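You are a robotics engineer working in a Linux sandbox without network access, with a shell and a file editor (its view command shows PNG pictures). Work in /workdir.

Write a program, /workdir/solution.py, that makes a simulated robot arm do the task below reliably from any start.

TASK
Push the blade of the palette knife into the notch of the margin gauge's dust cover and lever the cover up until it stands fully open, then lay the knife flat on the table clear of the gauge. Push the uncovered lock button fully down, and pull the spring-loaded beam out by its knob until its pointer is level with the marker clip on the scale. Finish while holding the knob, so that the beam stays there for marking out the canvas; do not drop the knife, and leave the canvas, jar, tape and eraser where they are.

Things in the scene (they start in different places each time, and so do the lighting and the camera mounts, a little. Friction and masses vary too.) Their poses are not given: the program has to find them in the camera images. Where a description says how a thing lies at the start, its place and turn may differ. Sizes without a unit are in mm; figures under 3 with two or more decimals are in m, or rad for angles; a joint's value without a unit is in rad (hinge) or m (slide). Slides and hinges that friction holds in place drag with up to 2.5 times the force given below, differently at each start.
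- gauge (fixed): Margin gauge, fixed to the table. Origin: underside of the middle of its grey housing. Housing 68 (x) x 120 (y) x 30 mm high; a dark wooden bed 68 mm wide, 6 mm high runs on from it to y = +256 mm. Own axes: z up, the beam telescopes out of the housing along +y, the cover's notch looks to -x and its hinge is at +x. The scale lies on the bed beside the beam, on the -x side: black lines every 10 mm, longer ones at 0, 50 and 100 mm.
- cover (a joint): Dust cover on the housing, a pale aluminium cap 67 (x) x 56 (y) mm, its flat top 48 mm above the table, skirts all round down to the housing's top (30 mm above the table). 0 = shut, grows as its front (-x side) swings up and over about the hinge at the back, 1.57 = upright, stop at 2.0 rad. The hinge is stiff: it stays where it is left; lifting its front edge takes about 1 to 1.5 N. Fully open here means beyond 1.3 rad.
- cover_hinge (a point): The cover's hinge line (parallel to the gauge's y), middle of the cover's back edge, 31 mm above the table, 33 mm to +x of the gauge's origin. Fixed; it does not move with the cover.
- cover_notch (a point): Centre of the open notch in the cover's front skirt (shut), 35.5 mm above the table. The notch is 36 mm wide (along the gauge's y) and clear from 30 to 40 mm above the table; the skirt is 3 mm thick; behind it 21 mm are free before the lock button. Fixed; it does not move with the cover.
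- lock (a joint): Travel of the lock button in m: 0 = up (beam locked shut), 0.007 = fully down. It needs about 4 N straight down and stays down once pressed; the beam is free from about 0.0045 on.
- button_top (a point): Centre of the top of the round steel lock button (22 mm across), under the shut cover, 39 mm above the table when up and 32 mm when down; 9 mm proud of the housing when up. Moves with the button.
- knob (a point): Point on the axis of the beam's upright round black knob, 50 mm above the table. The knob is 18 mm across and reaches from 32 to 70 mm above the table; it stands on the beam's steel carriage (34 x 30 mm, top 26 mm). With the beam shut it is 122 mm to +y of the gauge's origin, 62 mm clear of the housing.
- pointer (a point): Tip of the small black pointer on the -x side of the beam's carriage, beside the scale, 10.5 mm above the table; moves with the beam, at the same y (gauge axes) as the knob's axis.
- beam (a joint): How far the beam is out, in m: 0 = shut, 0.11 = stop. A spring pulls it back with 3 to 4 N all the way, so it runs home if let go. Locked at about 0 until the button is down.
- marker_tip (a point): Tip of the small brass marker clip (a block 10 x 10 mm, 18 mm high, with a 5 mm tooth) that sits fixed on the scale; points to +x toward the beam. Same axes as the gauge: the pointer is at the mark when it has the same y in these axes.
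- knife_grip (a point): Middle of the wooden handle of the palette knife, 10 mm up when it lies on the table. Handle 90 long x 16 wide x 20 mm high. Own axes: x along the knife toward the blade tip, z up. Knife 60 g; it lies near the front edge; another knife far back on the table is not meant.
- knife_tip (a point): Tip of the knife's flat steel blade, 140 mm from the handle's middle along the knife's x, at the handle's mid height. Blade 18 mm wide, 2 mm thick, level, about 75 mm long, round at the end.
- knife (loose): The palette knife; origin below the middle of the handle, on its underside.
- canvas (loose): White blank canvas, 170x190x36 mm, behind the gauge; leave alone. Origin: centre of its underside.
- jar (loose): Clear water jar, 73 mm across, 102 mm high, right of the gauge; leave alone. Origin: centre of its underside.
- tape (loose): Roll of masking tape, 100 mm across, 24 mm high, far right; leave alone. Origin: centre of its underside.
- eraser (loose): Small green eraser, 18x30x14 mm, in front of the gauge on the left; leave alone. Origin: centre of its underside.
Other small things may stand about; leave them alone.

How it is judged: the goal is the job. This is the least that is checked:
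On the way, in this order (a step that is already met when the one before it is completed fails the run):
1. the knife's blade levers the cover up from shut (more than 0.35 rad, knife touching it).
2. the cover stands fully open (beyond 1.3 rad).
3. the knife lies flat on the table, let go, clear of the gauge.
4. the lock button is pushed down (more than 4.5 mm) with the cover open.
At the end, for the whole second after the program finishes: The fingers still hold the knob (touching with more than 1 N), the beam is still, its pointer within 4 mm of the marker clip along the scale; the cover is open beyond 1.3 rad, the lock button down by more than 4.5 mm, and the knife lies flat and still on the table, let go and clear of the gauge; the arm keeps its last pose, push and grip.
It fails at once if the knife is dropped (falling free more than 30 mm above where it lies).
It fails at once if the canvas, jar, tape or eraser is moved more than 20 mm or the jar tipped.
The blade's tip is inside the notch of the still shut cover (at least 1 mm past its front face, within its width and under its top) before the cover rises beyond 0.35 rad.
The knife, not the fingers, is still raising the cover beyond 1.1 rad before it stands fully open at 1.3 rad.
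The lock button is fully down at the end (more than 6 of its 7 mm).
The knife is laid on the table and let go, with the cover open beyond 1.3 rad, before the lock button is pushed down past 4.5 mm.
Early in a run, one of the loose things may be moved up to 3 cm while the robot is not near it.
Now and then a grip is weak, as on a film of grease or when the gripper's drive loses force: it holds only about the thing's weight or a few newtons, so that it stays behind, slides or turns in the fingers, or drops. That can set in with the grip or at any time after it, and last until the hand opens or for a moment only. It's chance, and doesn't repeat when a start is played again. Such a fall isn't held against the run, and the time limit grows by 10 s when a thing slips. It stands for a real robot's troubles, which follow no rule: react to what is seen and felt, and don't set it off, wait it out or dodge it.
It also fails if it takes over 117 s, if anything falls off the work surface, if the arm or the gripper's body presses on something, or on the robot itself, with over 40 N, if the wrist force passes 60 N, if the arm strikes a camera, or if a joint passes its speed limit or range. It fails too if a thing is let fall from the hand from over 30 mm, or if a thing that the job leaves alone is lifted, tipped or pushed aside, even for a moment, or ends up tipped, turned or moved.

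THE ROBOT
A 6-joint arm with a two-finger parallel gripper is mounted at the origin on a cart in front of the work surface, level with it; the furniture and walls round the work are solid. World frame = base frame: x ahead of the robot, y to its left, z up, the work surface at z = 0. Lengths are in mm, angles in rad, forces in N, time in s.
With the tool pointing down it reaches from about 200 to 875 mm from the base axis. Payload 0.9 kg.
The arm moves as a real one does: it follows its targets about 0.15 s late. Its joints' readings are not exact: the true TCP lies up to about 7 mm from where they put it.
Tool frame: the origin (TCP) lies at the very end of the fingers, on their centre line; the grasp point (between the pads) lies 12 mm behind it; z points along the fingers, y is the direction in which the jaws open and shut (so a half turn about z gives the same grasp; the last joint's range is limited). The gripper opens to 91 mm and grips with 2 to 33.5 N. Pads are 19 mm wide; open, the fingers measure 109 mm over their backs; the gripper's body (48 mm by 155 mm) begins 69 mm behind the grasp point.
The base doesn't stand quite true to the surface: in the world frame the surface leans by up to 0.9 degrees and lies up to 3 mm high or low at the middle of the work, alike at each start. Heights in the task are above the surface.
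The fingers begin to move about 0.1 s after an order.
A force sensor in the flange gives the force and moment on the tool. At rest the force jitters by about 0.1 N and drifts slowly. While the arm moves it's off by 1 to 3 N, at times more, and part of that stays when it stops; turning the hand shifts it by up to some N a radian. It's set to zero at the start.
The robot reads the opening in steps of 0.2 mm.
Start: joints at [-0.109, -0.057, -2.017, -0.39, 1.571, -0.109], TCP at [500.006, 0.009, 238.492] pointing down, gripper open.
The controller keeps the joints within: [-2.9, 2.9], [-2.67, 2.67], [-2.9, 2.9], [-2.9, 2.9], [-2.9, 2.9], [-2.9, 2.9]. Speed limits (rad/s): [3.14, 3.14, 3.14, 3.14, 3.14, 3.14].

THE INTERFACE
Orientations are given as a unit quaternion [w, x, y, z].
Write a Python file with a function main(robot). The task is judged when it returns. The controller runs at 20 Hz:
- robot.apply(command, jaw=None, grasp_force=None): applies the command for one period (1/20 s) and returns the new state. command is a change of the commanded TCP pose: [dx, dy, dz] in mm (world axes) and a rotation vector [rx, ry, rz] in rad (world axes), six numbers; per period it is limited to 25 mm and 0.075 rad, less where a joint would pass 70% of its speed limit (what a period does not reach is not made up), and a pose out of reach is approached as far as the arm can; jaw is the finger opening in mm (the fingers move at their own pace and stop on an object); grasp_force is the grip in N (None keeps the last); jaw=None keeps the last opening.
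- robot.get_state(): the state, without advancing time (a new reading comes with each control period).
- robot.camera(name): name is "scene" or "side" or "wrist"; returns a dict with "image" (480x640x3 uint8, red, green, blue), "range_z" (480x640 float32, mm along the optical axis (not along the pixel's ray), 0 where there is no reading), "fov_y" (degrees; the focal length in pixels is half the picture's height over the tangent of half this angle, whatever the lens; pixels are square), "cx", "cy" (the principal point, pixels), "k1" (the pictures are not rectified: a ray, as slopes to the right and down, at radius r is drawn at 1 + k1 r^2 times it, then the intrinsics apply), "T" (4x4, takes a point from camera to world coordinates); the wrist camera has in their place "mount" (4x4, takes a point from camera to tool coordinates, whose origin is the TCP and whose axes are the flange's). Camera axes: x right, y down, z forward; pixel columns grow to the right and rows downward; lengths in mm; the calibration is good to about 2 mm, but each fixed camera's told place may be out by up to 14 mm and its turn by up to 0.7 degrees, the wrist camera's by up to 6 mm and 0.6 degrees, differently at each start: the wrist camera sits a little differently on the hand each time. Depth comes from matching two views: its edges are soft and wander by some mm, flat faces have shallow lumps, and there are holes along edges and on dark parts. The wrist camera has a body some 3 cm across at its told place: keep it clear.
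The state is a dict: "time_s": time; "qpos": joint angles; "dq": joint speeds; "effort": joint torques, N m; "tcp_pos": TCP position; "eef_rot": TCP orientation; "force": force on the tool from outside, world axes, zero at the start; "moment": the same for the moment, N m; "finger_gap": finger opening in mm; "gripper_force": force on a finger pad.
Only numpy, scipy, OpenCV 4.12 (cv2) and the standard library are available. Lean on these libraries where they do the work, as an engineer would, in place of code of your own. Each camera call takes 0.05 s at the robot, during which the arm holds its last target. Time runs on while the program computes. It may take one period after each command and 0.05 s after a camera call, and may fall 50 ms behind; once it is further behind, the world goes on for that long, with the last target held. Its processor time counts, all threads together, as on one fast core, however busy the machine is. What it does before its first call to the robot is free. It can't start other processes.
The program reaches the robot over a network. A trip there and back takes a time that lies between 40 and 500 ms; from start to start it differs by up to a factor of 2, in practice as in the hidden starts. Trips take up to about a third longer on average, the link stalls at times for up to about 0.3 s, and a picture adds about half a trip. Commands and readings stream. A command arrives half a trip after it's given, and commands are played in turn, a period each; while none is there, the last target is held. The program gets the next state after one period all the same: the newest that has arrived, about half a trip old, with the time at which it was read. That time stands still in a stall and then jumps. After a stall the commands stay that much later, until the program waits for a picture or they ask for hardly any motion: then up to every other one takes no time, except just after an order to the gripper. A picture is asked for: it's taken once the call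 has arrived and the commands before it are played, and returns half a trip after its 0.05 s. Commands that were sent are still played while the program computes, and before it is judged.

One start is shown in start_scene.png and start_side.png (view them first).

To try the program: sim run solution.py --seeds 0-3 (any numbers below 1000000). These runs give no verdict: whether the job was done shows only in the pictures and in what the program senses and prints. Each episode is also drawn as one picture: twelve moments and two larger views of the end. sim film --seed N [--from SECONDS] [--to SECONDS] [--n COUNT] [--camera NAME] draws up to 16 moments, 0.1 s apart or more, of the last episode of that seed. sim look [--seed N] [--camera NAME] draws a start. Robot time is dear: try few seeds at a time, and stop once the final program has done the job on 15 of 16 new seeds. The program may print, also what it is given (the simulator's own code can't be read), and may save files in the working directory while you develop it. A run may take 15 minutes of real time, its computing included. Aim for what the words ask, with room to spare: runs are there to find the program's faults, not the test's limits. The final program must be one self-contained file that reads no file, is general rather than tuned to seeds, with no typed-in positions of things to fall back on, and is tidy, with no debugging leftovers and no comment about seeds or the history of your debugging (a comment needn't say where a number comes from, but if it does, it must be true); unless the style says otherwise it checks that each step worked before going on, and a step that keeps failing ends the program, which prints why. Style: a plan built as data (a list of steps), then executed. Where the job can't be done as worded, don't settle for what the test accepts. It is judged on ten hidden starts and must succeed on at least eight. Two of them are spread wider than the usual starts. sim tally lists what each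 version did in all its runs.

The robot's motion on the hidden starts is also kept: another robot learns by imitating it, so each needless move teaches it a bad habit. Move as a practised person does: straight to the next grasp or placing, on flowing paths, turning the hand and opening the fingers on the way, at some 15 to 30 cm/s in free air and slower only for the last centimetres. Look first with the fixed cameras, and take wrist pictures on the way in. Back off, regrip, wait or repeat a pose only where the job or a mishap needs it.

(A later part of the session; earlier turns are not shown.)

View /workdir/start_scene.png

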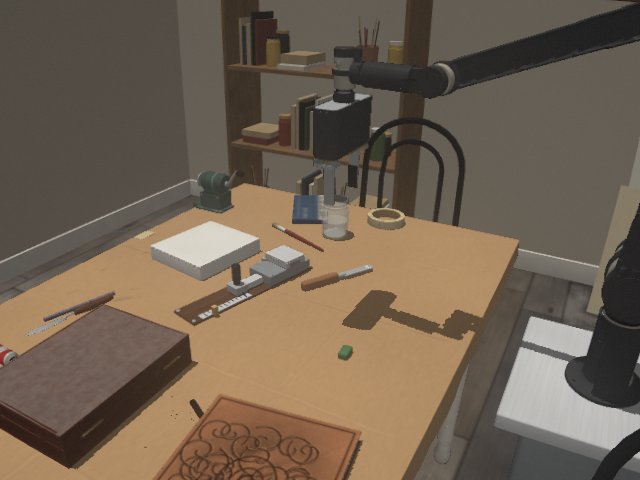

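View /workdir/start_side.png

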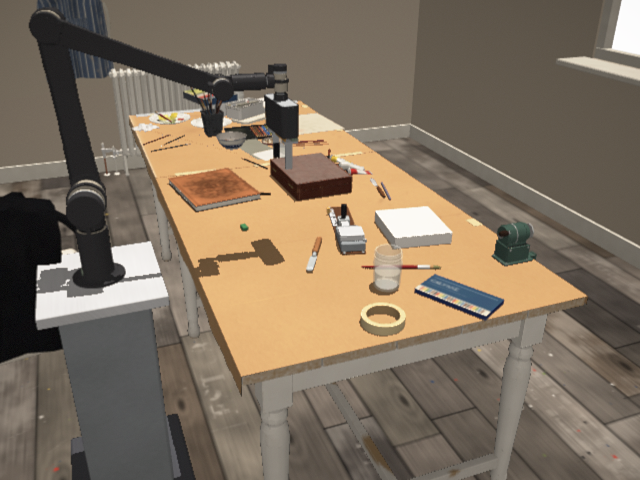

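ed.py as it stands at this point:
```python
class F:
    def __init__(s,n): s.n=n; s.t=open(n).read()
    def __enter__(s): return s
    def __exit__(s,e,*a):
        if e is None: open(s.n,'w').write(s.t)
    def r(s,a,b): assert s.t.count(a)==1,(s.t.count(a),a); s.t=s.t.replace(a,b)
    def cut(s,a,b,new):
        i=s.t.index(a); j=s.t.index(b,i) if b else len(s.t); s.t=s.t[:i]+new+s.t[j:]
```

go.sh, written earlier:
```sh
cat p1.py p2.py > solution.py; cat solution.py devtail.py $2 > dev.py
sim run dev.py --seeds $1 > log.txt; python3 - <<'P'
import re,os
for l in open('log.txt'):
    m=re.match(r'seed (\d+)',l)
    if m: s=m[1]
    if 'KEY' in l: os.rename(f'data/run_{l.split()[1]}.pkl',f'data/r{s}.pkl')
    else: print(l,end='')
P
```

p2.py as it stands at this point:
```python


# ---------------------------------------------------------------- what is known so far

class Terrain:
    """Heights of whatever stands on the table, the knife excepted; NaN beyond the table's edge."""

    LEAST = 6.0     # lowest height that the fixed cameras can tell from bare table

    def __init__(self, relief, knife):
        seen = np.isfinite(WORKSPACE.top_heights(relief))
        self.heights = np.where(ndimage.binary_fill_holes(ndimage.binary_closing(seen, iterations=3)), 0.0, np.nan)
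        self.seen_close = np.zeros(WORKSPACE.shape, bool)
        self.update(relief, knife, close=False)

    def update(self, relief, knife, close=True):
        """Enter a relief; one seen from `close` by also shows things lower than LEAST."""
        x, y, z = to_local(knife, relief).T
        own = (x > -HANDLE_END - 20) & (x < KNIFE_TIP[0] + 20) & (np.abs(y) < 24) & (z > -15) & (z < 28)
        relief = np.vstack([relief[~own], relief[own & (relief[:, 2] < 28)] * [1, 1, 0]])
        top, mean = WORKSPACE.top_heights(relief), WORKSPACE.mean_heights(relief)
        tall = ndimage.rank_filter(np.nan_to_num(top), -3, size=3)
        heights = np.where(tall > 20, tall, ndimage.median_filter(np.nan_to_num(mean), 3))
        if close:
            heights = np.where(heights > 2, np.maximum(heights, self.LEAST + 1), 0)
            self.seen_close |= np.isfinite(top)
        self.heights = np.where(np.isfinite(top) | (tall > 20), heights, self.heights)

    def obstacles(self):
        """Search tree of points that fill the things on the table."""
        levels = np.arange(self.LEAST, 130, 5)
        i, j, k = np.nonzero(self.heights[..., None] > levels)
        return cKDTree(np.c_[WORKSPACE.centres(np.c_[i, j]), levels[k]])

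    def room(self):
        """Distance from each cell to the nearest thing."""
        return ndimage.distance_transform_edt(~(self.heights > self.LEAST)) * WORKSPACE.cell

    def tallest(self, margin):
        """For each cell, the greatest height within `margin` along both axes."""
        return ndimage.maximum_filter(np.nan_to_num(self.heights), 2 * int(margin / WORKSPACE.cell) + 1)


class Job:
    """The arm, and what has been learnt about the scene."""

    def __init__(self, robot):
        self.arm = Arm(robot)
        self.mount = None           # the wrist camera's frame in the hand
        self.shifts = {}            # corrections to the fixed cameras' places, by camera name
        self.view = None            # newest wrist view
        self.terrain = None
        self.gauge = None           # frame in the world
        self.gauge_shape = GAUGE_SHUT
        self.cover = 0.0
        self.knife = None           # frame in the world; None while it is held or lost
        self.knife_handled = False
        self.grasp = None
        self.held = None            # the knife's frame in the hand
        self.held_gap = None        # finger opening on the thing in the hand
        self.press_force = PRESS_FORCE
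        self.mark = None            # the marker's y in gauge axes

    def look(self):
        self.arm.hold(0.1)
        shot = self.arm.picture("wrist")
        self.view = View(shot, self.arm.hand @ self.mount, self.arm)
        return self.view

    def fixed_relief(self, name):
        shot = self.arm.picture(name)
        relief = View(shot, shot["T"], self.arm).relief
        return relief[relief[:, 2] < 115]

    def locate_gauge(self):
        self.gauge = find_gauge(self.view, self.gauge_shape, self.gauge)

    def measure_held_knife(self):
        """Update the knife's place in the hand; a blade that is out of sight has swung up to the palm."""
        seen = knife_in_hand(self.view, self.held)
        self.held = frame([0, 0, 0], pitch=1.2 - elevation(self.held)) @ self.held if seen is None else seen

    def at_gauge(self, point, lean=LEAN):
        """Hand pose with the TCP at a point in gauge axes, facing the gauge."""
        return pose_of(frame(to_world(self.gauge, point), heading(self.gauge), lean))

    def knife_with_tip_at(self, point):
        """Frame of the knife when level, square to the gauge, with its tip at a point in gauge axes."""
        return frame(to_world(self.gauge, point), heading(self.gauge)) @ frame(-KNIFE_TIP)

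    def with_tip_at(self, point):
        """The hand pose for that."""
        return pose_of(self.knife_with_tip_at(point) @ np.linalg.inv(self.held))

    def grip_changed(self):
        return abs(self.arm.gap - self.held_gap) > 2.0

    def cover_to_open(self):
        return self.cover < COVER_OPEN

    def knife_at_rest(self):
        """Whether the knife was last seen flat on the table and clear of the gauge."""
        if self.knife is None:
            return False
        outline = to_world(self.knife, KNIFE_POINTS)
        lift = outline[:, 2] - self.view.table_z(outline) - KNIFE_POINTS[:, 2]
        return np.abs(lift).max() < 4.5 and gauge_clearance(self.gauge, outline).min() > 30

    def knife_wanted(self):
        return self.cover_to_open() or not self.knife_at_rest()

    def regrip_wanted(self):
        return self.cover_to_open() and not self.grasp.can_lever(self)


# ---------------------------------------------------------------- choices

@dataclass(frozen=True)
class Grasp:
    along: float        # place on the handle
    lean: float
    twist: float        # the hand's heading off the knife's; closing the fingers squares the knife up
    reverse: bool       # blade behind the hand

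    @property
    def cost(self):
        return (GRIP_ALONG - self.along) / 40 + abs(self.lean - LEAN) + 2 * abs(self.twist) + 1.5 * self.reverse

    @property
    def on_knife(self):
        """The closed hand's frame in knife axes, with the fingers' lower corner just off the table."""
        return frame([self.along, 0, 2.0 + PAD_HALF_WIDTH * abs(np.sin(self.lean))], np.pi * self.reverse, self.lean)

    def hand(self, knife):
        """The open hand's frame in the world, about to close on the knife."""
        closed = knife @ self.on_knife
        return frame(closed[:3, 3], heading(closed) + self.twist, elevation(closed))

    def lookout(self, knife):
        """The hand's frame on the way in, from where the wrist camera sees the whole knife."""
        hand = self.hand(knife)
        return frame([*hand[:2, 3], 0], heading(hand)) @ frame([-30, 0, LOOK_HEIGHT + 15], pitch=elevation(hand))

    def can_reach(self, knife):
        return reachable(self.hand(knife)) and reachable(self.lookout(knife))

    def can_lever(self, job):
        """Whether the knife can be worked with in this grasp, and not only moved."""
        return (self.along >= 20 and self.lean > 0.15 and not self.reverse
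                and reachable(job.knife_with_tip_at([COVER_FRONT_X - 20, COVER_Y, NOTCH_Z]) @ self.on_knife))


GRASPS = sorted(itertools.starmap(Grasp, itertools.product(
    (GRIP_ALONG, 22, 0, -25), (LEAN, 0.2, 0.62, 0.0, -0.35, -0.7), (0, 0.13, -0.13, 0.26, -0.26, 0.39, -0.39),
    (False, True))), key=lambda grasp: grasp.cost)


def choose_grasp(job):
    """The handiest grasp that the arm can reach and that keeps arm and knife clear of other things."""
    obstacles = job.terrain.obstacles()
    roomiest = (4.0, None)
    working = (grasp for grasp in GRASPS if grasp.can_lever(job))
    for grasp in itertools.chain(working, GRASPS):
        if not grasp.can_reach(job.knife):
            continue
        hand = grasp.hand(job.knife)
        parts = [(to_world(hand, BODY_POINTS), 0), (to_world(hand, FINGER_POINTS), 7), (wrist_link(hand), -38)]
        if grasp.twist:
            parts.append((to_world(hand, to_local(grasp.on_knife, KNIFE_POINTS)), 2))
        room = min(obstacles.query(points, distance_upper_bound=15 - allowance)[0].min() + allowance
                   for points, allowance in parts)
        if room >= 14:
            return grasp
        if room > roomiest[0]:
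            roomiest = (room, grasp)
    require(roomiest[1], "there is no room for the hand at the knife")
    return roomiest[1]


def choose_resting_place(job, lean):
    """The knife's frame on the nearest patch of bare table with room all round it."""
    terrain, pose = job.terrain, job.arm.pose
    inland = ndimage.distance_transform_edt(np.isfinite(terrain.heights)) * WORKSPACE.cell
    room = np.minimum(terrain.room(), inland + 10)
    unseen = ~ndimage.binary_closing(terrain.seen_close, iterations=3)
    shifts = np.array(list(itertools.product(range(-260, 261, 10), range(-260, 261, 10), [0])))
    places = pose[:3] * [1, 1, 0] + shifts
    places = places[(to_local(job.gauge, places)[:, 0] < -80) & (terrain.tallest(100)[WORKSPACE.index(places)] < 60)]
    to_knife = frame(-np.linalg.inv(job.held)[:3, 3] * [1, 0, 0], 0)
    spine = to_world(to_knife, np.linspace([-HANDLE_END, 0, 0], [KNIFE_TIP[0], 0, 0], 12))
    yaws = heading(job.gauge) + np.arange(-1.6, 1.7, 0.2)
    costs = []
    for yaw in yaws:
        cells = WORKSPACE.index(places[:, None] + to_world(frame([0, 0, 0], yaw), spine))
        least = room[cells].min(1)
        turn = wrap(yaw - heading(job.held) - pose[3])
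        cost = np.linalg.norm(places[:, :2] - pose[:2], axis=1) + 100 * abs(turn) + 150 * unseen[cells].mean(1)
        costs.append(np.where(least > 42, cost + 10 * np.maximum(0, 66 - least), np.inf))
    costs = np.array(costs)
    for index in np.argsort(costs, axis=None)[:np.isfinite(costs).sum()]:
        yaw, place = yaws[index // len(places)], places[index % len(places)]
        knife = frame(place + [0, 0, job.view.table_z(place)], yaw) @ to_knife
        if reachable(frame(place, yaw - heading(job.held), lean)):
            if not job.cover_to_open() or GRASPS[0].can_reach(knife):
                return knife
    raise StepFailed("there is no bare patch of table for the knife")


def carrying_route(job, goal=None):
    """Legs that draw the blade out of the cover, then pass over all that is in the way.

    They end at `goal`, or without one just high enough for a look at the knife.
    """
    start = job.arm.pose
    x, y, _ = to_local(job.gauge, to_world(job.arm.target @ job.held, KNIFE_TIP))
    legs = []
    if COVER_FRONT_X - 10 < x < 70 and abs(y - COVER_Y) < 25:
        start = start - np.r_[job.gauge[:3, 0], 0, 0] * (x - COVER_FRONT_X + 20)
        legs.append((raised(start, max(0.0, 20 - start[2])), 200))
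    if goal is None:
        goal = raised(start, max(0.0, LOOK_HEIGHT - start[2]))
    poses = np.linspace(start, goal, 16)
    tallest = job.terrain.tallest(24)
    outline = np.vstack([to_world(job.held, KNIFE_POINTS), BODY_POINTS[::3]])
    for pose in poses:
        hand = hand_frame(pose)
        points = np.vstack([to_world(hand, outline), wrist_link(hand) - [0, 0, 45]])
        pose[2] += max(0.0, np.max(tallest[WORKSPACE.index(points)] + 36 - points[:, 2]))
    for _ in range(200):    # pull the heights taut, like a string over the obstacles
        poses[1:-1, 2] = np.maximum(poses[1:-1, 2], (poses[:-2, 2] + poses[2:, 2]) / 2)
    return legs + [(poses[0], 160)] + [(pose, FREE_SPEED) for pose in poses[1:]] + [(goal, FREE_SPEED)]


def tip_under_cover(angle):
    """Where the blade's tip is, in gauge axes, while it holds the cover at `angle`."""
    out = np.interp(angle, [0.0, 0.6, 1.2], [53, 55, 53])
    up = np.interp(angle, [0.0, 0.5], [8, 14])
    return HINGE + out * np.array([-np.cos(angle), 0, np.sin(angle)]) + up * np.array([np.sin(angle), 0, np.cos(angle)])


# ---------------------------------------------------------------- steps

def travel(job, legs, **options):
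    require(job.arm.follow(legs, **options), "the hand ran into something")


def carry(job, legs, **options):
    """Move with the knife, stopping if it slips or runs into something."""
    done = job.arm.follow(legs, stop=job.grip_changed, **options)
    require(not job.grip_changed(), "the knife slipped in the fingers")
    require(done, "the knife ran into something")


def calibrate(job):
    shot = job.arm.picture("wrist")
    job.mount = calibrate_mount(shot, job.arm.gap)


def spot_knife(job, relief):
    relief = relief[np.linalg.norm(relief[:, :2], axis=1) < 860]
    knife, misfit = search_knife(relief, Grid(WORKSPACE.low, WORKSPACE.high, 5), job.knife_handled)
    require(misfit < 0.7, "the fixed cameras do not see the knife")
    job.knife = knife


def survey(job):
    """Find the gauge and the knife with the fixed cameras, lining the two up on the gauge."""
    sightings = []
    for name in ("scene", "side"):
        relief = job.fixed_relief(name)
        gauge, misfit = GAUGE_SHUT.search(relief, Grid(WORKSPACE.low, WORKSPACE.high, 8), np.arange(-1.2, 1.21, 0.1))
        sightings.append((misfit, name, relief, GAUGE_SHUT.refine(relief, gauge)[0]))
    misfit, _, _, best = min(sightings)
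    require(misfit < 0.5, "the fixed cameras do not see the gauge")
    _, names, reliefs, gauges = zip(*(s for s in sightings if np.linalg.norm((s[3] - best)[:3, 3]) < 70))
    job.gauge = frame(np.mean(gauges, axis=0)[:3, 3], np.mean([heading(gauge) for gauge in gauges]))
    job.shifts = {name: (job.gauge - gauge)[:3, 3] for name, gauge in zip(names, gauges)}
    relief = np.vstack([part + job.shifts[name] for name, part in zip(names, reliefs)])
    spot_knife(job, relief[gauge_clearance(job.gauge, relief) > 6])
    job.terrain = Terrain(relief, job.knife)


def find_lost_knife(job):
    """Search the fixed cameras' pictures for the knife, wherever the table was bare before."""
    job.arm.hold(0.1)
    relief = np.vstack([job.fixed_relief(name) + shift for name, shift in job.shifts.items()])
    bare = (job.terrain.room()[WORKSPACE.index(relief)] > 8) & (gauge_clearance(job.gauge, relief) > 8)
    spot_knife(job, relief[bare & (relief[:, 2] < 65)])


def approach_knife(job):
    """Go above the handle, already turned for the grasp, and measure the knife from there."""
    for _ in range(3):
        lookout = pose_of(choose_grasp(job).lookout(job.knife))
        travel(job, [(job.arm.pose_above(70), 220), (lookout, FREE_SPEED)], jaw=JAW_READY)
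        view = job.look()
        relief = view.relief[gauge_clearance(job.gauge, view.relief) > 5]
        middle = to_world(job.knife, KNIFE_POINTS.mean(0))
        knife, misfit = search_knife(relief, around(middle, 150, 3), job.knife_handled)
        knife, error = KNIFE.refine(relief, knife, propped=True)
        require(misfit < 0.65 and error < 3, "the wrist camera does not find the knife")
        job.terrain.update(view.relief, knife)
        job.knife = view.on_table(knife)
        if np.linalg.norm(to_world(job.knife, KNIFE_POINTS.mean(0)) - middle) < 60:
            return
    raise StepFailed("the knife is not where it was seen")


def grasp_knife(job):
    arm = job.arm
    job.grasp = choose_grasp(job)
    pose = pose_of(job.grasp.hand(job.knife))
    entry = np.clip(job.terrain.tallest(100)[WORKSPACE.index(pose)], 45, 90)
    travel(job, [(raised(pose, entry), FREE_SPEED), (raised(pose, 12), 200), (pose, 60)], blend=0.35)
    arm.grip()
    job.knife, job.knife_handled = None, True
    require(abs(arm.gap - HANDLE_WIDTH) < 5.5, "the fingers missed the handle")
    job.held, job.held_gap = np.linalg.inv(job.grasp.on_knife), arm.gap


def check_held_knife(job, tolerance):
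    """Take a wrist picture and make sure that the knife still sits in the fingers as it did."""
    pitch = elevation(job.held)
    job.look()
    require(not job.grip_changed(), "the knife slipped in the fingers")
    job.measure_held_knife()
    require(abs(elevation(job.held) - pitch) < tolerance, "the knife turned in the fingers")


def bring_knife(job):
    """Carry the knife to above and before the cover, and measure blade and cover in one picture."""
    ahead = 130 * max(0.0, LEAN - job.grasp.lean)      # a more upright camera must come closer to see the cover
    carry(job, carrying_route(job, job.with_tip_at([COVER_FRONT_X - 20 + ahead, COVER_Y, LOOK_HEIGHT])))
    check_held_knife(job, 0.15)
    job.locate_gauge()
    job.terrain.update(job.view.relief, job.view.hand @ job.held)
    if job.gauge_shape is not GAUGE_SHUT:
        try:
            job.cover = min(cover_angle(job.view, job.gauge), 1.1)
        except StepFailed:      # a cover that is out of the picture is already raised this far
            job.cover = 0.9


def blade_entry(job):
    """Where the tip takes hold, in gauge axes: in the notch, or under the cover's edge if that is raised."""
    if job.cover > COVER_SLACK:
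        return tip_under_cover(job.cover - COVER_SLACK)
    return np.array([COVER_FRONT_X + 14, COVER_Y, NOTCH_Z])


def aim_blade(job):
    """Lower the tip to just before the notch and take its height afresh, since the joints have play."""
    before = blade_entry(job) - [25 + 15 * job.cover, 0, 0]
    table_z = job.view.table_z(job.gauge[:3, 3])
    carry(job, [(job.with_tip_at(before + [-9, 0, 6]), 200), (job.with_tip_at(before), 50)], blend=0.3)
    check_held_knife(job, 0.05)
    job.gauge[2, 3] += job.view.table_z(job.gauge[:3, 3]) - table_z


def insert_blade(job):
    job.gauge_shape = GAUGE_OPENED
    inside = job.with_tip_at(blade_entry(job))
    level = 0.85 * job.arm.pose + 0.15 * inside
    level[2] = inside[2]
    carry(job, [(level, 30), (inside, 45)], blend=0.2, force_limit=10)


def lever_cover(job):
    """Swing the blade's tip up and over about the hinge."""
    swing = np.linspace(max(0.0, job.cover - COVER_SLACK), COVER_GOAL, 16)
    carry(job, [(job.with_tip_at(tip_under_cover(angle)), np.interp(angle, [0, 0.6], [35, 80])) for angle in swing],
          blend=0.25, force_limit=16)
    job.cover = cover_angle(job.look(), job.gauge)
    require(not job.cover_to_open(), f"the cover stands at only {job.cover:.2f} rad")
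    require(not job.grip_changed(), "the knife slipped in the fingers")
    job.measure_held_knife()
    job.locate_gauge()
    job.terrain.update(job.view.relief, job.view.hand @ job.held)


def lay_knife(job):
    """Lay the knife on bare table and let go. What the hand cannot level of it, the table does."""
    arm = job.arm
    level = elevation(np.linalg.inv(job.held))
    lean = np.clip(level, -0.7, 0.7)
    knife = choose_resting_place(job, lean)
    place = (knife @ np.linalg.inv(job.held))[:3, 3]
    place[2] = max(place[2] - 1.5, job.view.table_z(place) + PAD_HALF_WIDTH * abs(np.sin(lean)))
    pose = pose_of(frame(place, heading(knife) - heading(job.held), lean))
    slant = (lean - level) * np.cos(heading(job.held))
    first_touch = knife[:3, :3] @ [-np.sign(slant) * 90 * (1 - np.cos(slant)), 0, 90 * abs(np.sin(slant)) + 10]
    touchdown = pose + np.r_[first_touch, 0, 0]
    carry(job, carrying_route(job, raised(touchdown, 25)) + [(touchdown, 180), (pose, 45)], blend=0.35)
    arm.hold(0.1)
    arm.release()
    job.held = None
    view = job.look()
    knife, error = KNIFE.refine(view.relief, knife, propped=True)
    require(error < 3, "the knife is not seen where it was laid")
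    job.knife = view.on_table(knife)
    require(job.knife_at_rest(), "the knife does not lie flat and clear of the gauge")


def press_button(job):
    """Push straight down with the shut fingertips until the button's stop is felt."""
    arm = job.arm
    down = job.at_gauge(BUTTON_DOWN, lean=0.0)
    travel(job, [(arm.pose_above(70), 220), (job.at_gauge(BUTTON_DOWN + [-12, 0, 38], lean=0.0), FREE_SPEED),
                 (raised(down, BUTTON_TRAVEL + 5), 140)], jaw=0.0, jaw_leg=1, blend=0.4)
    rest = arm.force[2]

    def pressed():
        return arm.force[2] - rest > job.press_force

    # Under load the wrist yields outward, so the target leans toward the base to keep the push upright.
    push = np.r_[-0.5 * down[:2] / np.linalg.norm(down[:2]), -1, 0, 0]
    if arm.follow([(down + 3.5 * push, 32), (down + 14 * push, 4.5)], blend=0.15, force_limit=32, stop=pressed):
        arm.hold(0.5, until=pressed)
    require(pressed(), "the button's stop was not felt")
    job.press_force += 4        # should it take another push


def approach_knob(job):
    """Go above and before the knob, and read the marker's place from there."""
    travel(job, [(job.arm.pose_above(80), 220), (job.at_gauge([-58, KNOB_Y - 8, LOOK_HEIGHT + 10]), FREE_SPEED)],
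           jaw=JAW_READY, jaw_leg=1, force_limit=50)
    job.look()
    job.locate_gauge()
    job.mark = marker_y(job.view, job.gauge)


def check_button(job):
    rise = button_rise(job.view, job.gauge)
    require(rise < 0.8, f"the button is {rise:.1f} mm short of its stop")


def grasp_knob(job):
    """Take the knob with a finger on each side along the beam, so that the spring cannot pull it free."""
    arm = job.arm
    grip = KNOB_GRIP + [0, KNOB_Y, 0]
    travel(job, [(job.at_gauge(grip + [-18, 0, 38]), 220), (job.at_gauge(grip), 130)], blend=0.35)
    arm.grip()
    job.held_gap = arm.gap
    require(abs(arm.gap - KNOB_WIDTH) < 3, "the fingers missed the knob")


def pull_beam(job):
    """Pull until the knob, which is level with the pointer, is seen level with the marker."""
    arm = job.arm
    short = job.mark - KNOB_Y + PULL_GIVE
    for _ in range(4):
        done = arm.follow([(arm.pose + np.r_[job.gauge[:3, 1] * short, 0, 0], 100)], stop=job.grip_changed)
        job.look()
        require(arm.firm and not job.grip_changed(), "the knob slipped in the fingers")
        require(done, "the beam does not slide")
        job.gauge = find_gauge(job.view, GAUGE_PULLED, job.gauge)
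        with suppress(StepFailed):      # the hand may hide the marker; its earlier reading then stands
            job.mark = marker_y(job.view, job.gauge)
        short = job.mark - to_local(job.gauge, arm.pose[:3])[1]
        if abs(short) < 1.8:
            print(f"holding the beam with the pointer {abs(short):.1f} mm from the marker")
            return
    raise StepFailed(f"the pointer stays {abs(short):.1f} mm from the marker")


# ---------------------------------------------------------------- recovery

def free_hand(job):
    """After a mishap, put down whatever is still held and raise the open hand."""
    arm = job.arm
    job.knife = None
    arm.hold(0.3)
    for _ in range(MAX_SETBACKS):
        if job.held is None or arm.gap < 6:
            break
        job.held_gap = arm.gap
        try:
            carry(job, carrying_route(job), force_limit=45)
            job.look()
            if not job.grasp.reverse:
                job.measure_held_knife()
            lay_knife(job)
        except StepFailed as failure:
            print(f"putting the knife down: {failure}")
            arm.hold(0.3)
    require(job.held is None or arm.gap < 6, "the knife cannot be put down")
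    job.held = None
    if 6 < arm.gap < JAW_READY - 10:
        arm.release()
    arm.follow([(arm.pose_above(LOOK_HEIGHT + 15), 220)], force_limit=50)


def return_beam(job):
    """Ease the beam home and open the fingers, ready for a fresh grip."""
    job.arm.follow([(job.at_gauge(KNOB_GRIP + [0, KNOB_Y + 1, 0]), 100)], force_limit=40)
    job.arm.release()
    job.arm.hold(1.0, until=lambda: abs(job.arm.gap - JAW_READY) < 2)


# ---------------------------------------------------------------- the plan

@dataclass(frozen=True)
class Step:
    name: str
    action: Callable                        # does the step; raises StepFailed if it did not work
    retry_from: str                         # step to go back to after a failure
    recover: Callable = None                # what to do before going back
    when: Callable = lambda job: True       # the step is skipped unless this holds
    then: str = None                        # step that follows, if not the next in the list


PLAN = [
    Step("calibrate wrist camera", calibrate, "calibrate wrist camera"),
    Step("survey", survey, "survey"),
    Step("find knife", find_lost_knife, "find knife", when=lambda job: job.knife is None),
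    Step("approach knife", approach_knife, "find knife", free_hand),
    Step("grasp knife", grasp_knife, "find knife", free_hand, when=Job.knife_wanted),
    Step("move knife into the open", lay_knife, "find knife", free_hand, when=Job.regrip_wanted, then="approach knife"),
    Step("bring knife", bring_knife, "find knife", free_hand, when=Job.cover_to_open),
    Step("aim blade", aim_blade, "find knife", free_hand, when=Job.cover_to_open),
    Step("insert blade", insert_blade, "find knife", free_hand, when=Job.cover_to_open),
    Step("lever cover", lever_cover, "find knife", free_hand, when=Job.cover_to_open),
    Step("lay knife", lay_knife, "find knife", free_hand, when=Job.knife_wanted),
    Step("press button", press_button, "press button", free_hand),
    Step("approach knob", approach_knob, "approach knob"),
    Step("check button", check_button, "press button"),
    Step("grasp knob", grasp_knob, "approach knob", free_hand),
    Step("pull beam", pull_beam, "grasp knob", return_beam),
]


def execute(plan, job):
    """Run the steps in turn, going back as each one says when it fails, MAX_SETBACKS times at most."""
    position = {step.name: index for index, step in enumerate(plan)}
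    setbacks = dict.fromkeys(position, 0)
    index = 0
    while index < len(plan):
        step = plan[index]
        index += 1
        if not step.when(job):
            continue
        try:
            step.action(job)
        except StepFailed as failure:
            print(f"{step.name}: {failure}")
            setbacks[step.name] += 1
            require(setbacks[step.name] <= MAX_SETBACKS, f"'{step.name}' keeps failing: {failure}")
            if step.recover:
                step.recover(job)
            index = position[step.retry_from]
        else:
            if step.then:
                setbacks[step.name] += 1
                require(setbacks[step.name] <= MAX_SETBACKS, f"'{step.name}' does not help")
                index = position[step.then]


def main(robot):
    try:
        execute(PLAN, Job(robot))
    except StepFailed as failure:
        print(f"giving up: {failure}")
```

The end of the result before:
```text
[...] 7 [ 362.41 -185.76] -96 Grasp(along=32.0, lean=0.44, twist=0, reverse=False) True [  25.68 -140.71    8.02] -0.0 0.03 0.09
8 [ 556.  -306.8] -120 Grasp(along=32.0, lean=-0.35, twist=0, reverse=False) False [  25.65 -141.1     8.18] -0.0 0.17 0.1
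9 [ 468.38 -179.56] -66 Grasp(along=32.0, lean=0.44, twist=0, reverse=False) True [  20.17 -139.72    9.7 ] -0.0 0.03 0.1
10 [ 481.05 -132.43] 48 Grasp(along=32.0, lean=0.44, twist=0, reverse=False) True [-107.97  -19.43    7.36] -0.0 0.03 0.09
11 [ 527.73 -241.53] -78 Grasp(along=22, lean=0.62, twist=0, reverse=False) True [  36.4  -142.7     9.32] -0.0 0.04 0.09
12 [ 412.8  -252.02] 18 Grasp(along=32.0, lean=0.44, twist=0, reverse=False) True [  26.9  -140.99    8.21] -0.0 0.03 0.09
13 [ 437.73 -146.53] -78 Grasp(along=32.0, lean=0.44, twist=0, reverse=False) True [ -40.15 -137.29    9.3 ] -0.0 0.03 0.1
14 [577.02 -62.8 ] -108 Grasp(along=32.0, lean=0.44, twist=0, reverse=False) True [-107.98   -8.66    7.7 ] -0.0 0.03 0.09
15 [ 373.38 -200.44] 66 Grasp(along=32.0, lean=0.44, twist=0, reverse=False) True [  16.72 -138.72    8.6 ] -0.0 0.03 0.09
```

```bash
cd /workdir; python3 - <<'E'
from ed import F
with F('p2.py') as f:
    f.r("def choose_resting_place(",'''def withdrawn(job):
    """The hand's pose with the blade drawn straight back out of the cover, if it is in there."""
    x, y, _ = to_local(job.gauge, to_world(job.arm.target @ job.held, KNIFE_TIP))
    inside = COVER_FRONT_X - 20 < x < 70 and abs(y - COVER_Y) < 25
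    return job.arm.pose - inside * (x - COVER_FRONT_X + 20) * np.r_[job.gauge[:3, 0], 0, 0]


def choose_resting_place(''')
    f.r("terrain, pose = job.terrain, job.arm.pose","terrain, pose = job.terrain, withdrawn(job)")
    f.cut("    start = job.arm.pose\n    x, y","    if goal is None","    start = withdrawn(job)\n")
    f.r("    return legs + [(poses[0], 160)] + [(pose, FREE_SPEED) for pose in poses[1:]] + [(goal, FREE_SPEED)]","    return [(raised(start, 2), 200), (poses[0], 160)] + [(pose, FREE_SPEED) for pose in (*poses[1:], goal)]")
    f.r("[:, 0] < -80)","[:, 0] < -120)")
E
bash go.sh 5,6,9,11,15 h_insert.py | grep -v drawn
```

```text
seed 5: ran (44.63 s, 2.92 s of it while the program computed)
  peaks (forces smoothed over 0.04 s; joint_speed as a share of its limit): {'wrist_N': 7.01, 'joint_speed': 0.58}
  printed:
    [0.0 calibrate wrist camera ] [0.3 survey ] [1.2 approach knife ] [3.4 grasp knife (32.0, 0.44, 0, False)] [5.3 bring knife [34.9  7.2] -0.442] [7.5 aim blade ] aim blade: the knife turned in the fingers
    [14.3 approach knife ] [15.3 grasp knife (32.0, 0.44, 0, False)] [17.2 bring knife [32.2  4.1] -0.438] [18.8 aim blade ] aim blade: the knife turned in the fingers
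    [25.4 approach knife ] [26.5 grasp knife (32.0, 0.44, 0, False)] [28.3 bring knife [32.3  4.3] -0.436] [30.0 aim blade ] aim blade: the knife turned in the fingers
    [36.8 approach knife ] [37.9 grasp knife (32.0, 0.44, 0, False)] [39.8 bring knife [32.   5.4] -0.437] [41.6 aim blade ] aim blade: the knife turned in the fingers
    giving up: 'aim blade' keeps failing: the knife turned in the fingers
    
seed 6: ran (42.23 s, 3.03 s of it while the program computed)
  peaks (forces smoothed over 0.04 s; joint_speed as a share of its limit): {'wrist_N': 2.11, 'joint_speed': 0.39}
  printed:
    [0.0 calibrate wrist camera ] [0.2 survey ] [1.3 approach knife ] [3.3 grasp knife (32.0, 0.44, 0, False)] [5.2 bring knife [34.3  5.9] -0.445] [7.1 aim blade ] aim blade: the knife turned in the fingers
    [13.6 approach knife ] [14.6 grasp knife (32.0, 0.44, 0, False)] [16.4 bring knife [32.2  5. ] -0.436] [18.0 aim blade ] aim blade: the knife turned in the fingers
    [24.4 approach knife ] [25.4 grasp knife (32.0, 0.44, 0, False)] [27.2 bring knife [32.5  5.2] -0.435] [28.7 aim blade ] aim blade: the knife turned in the fingers
    [35.0 approach knife ] [36.0 grasp knife (32.0, 0.44, 0, False)] [37.9 bring knife [32.2  5.2] -0.436] [39.3 aim blade ] aim blade: the knife turned in the fingers
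    giving up: 'aim blade' keeps failing: the knife turned in the fingers
    
seed 9: ran (43.28 s, 2.96 s of it while the program computed)
  peaks (forces smoothed over 0.04 s; joint_speed as a share of its limit): {'wrist_N': 3.31, 'joint_speed': 0.6}
  printed:
    [0.0 calibrate wrist camera ] [0.2 survey ] [1.1 approach knife ] [3.2 grasp knife (32.0, 0.44, 0, False)] [5.2 bring knife [35.2  6.3] -0.439] [7.8 aim blade ] aim blade: the knife turned in the fingers
    [14.2 approach knife ] [15.2 grasp knife (32.0, 0.44, 0, False)] [17.0 bring knife [32.8  5. ] -0.437] [18.5 aim blade ] aim blade: the knife turned in the fingers
    [25.0 approach knife ] [26.0 grasp knife (32.0, 0.44, 0, False)] [27.9 bring knife [32.6  4.8] -0.435] [29.5 aim blade ] aim blade: the knife turned in the fingers
    [35.9 approach knife ] [37.0 grasp knife (32.0, 0.44, 0, False)] [38.8 bring knife [34.6  5. ] -0.437] [40.3 aim blade ] aim blade: the knife turned in the fingers
    giving up: 'aim blade' keeps failing: the knife turned in the fingers
    
seed 11: ran (46.45 s, 3.02 s of it while the program computed)
  peaks (forces smoothed over 0.04 s; joint_speed as a share of its limit): {'wrist_N': 5.11, 'joint_speed': 0.58}
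  printed:
    [0.0 calibrate wrist camera ] [0.4 survey ] [1.4 approach knife ] [3.9 grasp knife (32.0, 0.62, 0, False)] [6.0 bring knife [36.7  8. ] -0.622] [8.7 aim blade ] aim blade: the knife turned in the fingers
    [15.5 approach knife ] [16.7 grasp knife (32.0, 0.44, 0, False)] [18.6 bring knife [31.8  7.5] -0.336] [20.3 aim blade ] aim blade: the knife turned in the fingers
    [27.1 approach knife ] [28.2 grasp knife (32.0, 0.44, 0, False)] [30.2 bring knife [33.1  4.6] -0.440] [31.9 aim blade ] aim blade: the knife turned in the fingers
    [38.6 approach knife ] [39.8 grasp knife (32.0, 0.44, 0, False)] [41.8 bring knife [32.2  3.6] -0.438] [43.3 aim blade ] aim blade: the knife turned in the fingers
    giving up: 'aim blade' keeps failing: the knife turned in the fingers
    
seed 15: ran (46.84 s, 2.76 s of it while the program computed)
  peaks (forces smoothed over 0.04 s; joint_speed as a share of its limit): {'wrist_N': 4.14, 'joint_speed': 0.65}
  printed:
    [0.0 calibrate wrist camera ] [0.3 survey ] [1.5 approach knife ] [3.8 grasp knife (32.0, 0.44, 0, False)] [5.8 bring knife [32.3  6.4] -0.439] [8.2 aim blade ] aim blade: the knife turned in the fingers
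    [15.2 approach knife ] [16.4 grasp knife (32.0, 0.44, 0, False)] [18.4 bring knife [31.9  3.9] -0.435] [20.2 aim blade ] aim blade: the knife turned in the fingers
    [27.1 approach knife ] [28.3 grasp knife (32.0, 0.44, 0, False)] [30.2 bring knife [31.8  3.9] -0.434] [32.0 aim blade ] aim blade: the knife turned in the fingers
    [39.0 approach knife ] [40.1 grasp knife (32.0, 0.44, 0, False)] [42.0 bring knife [31.6  3.6] -0.437] [43.7 aim blade ] aim blade: the knife turned in the fingers
    giving up: 'aim blade' keeps failing: the knife turned in the fingers
    
5 run
```

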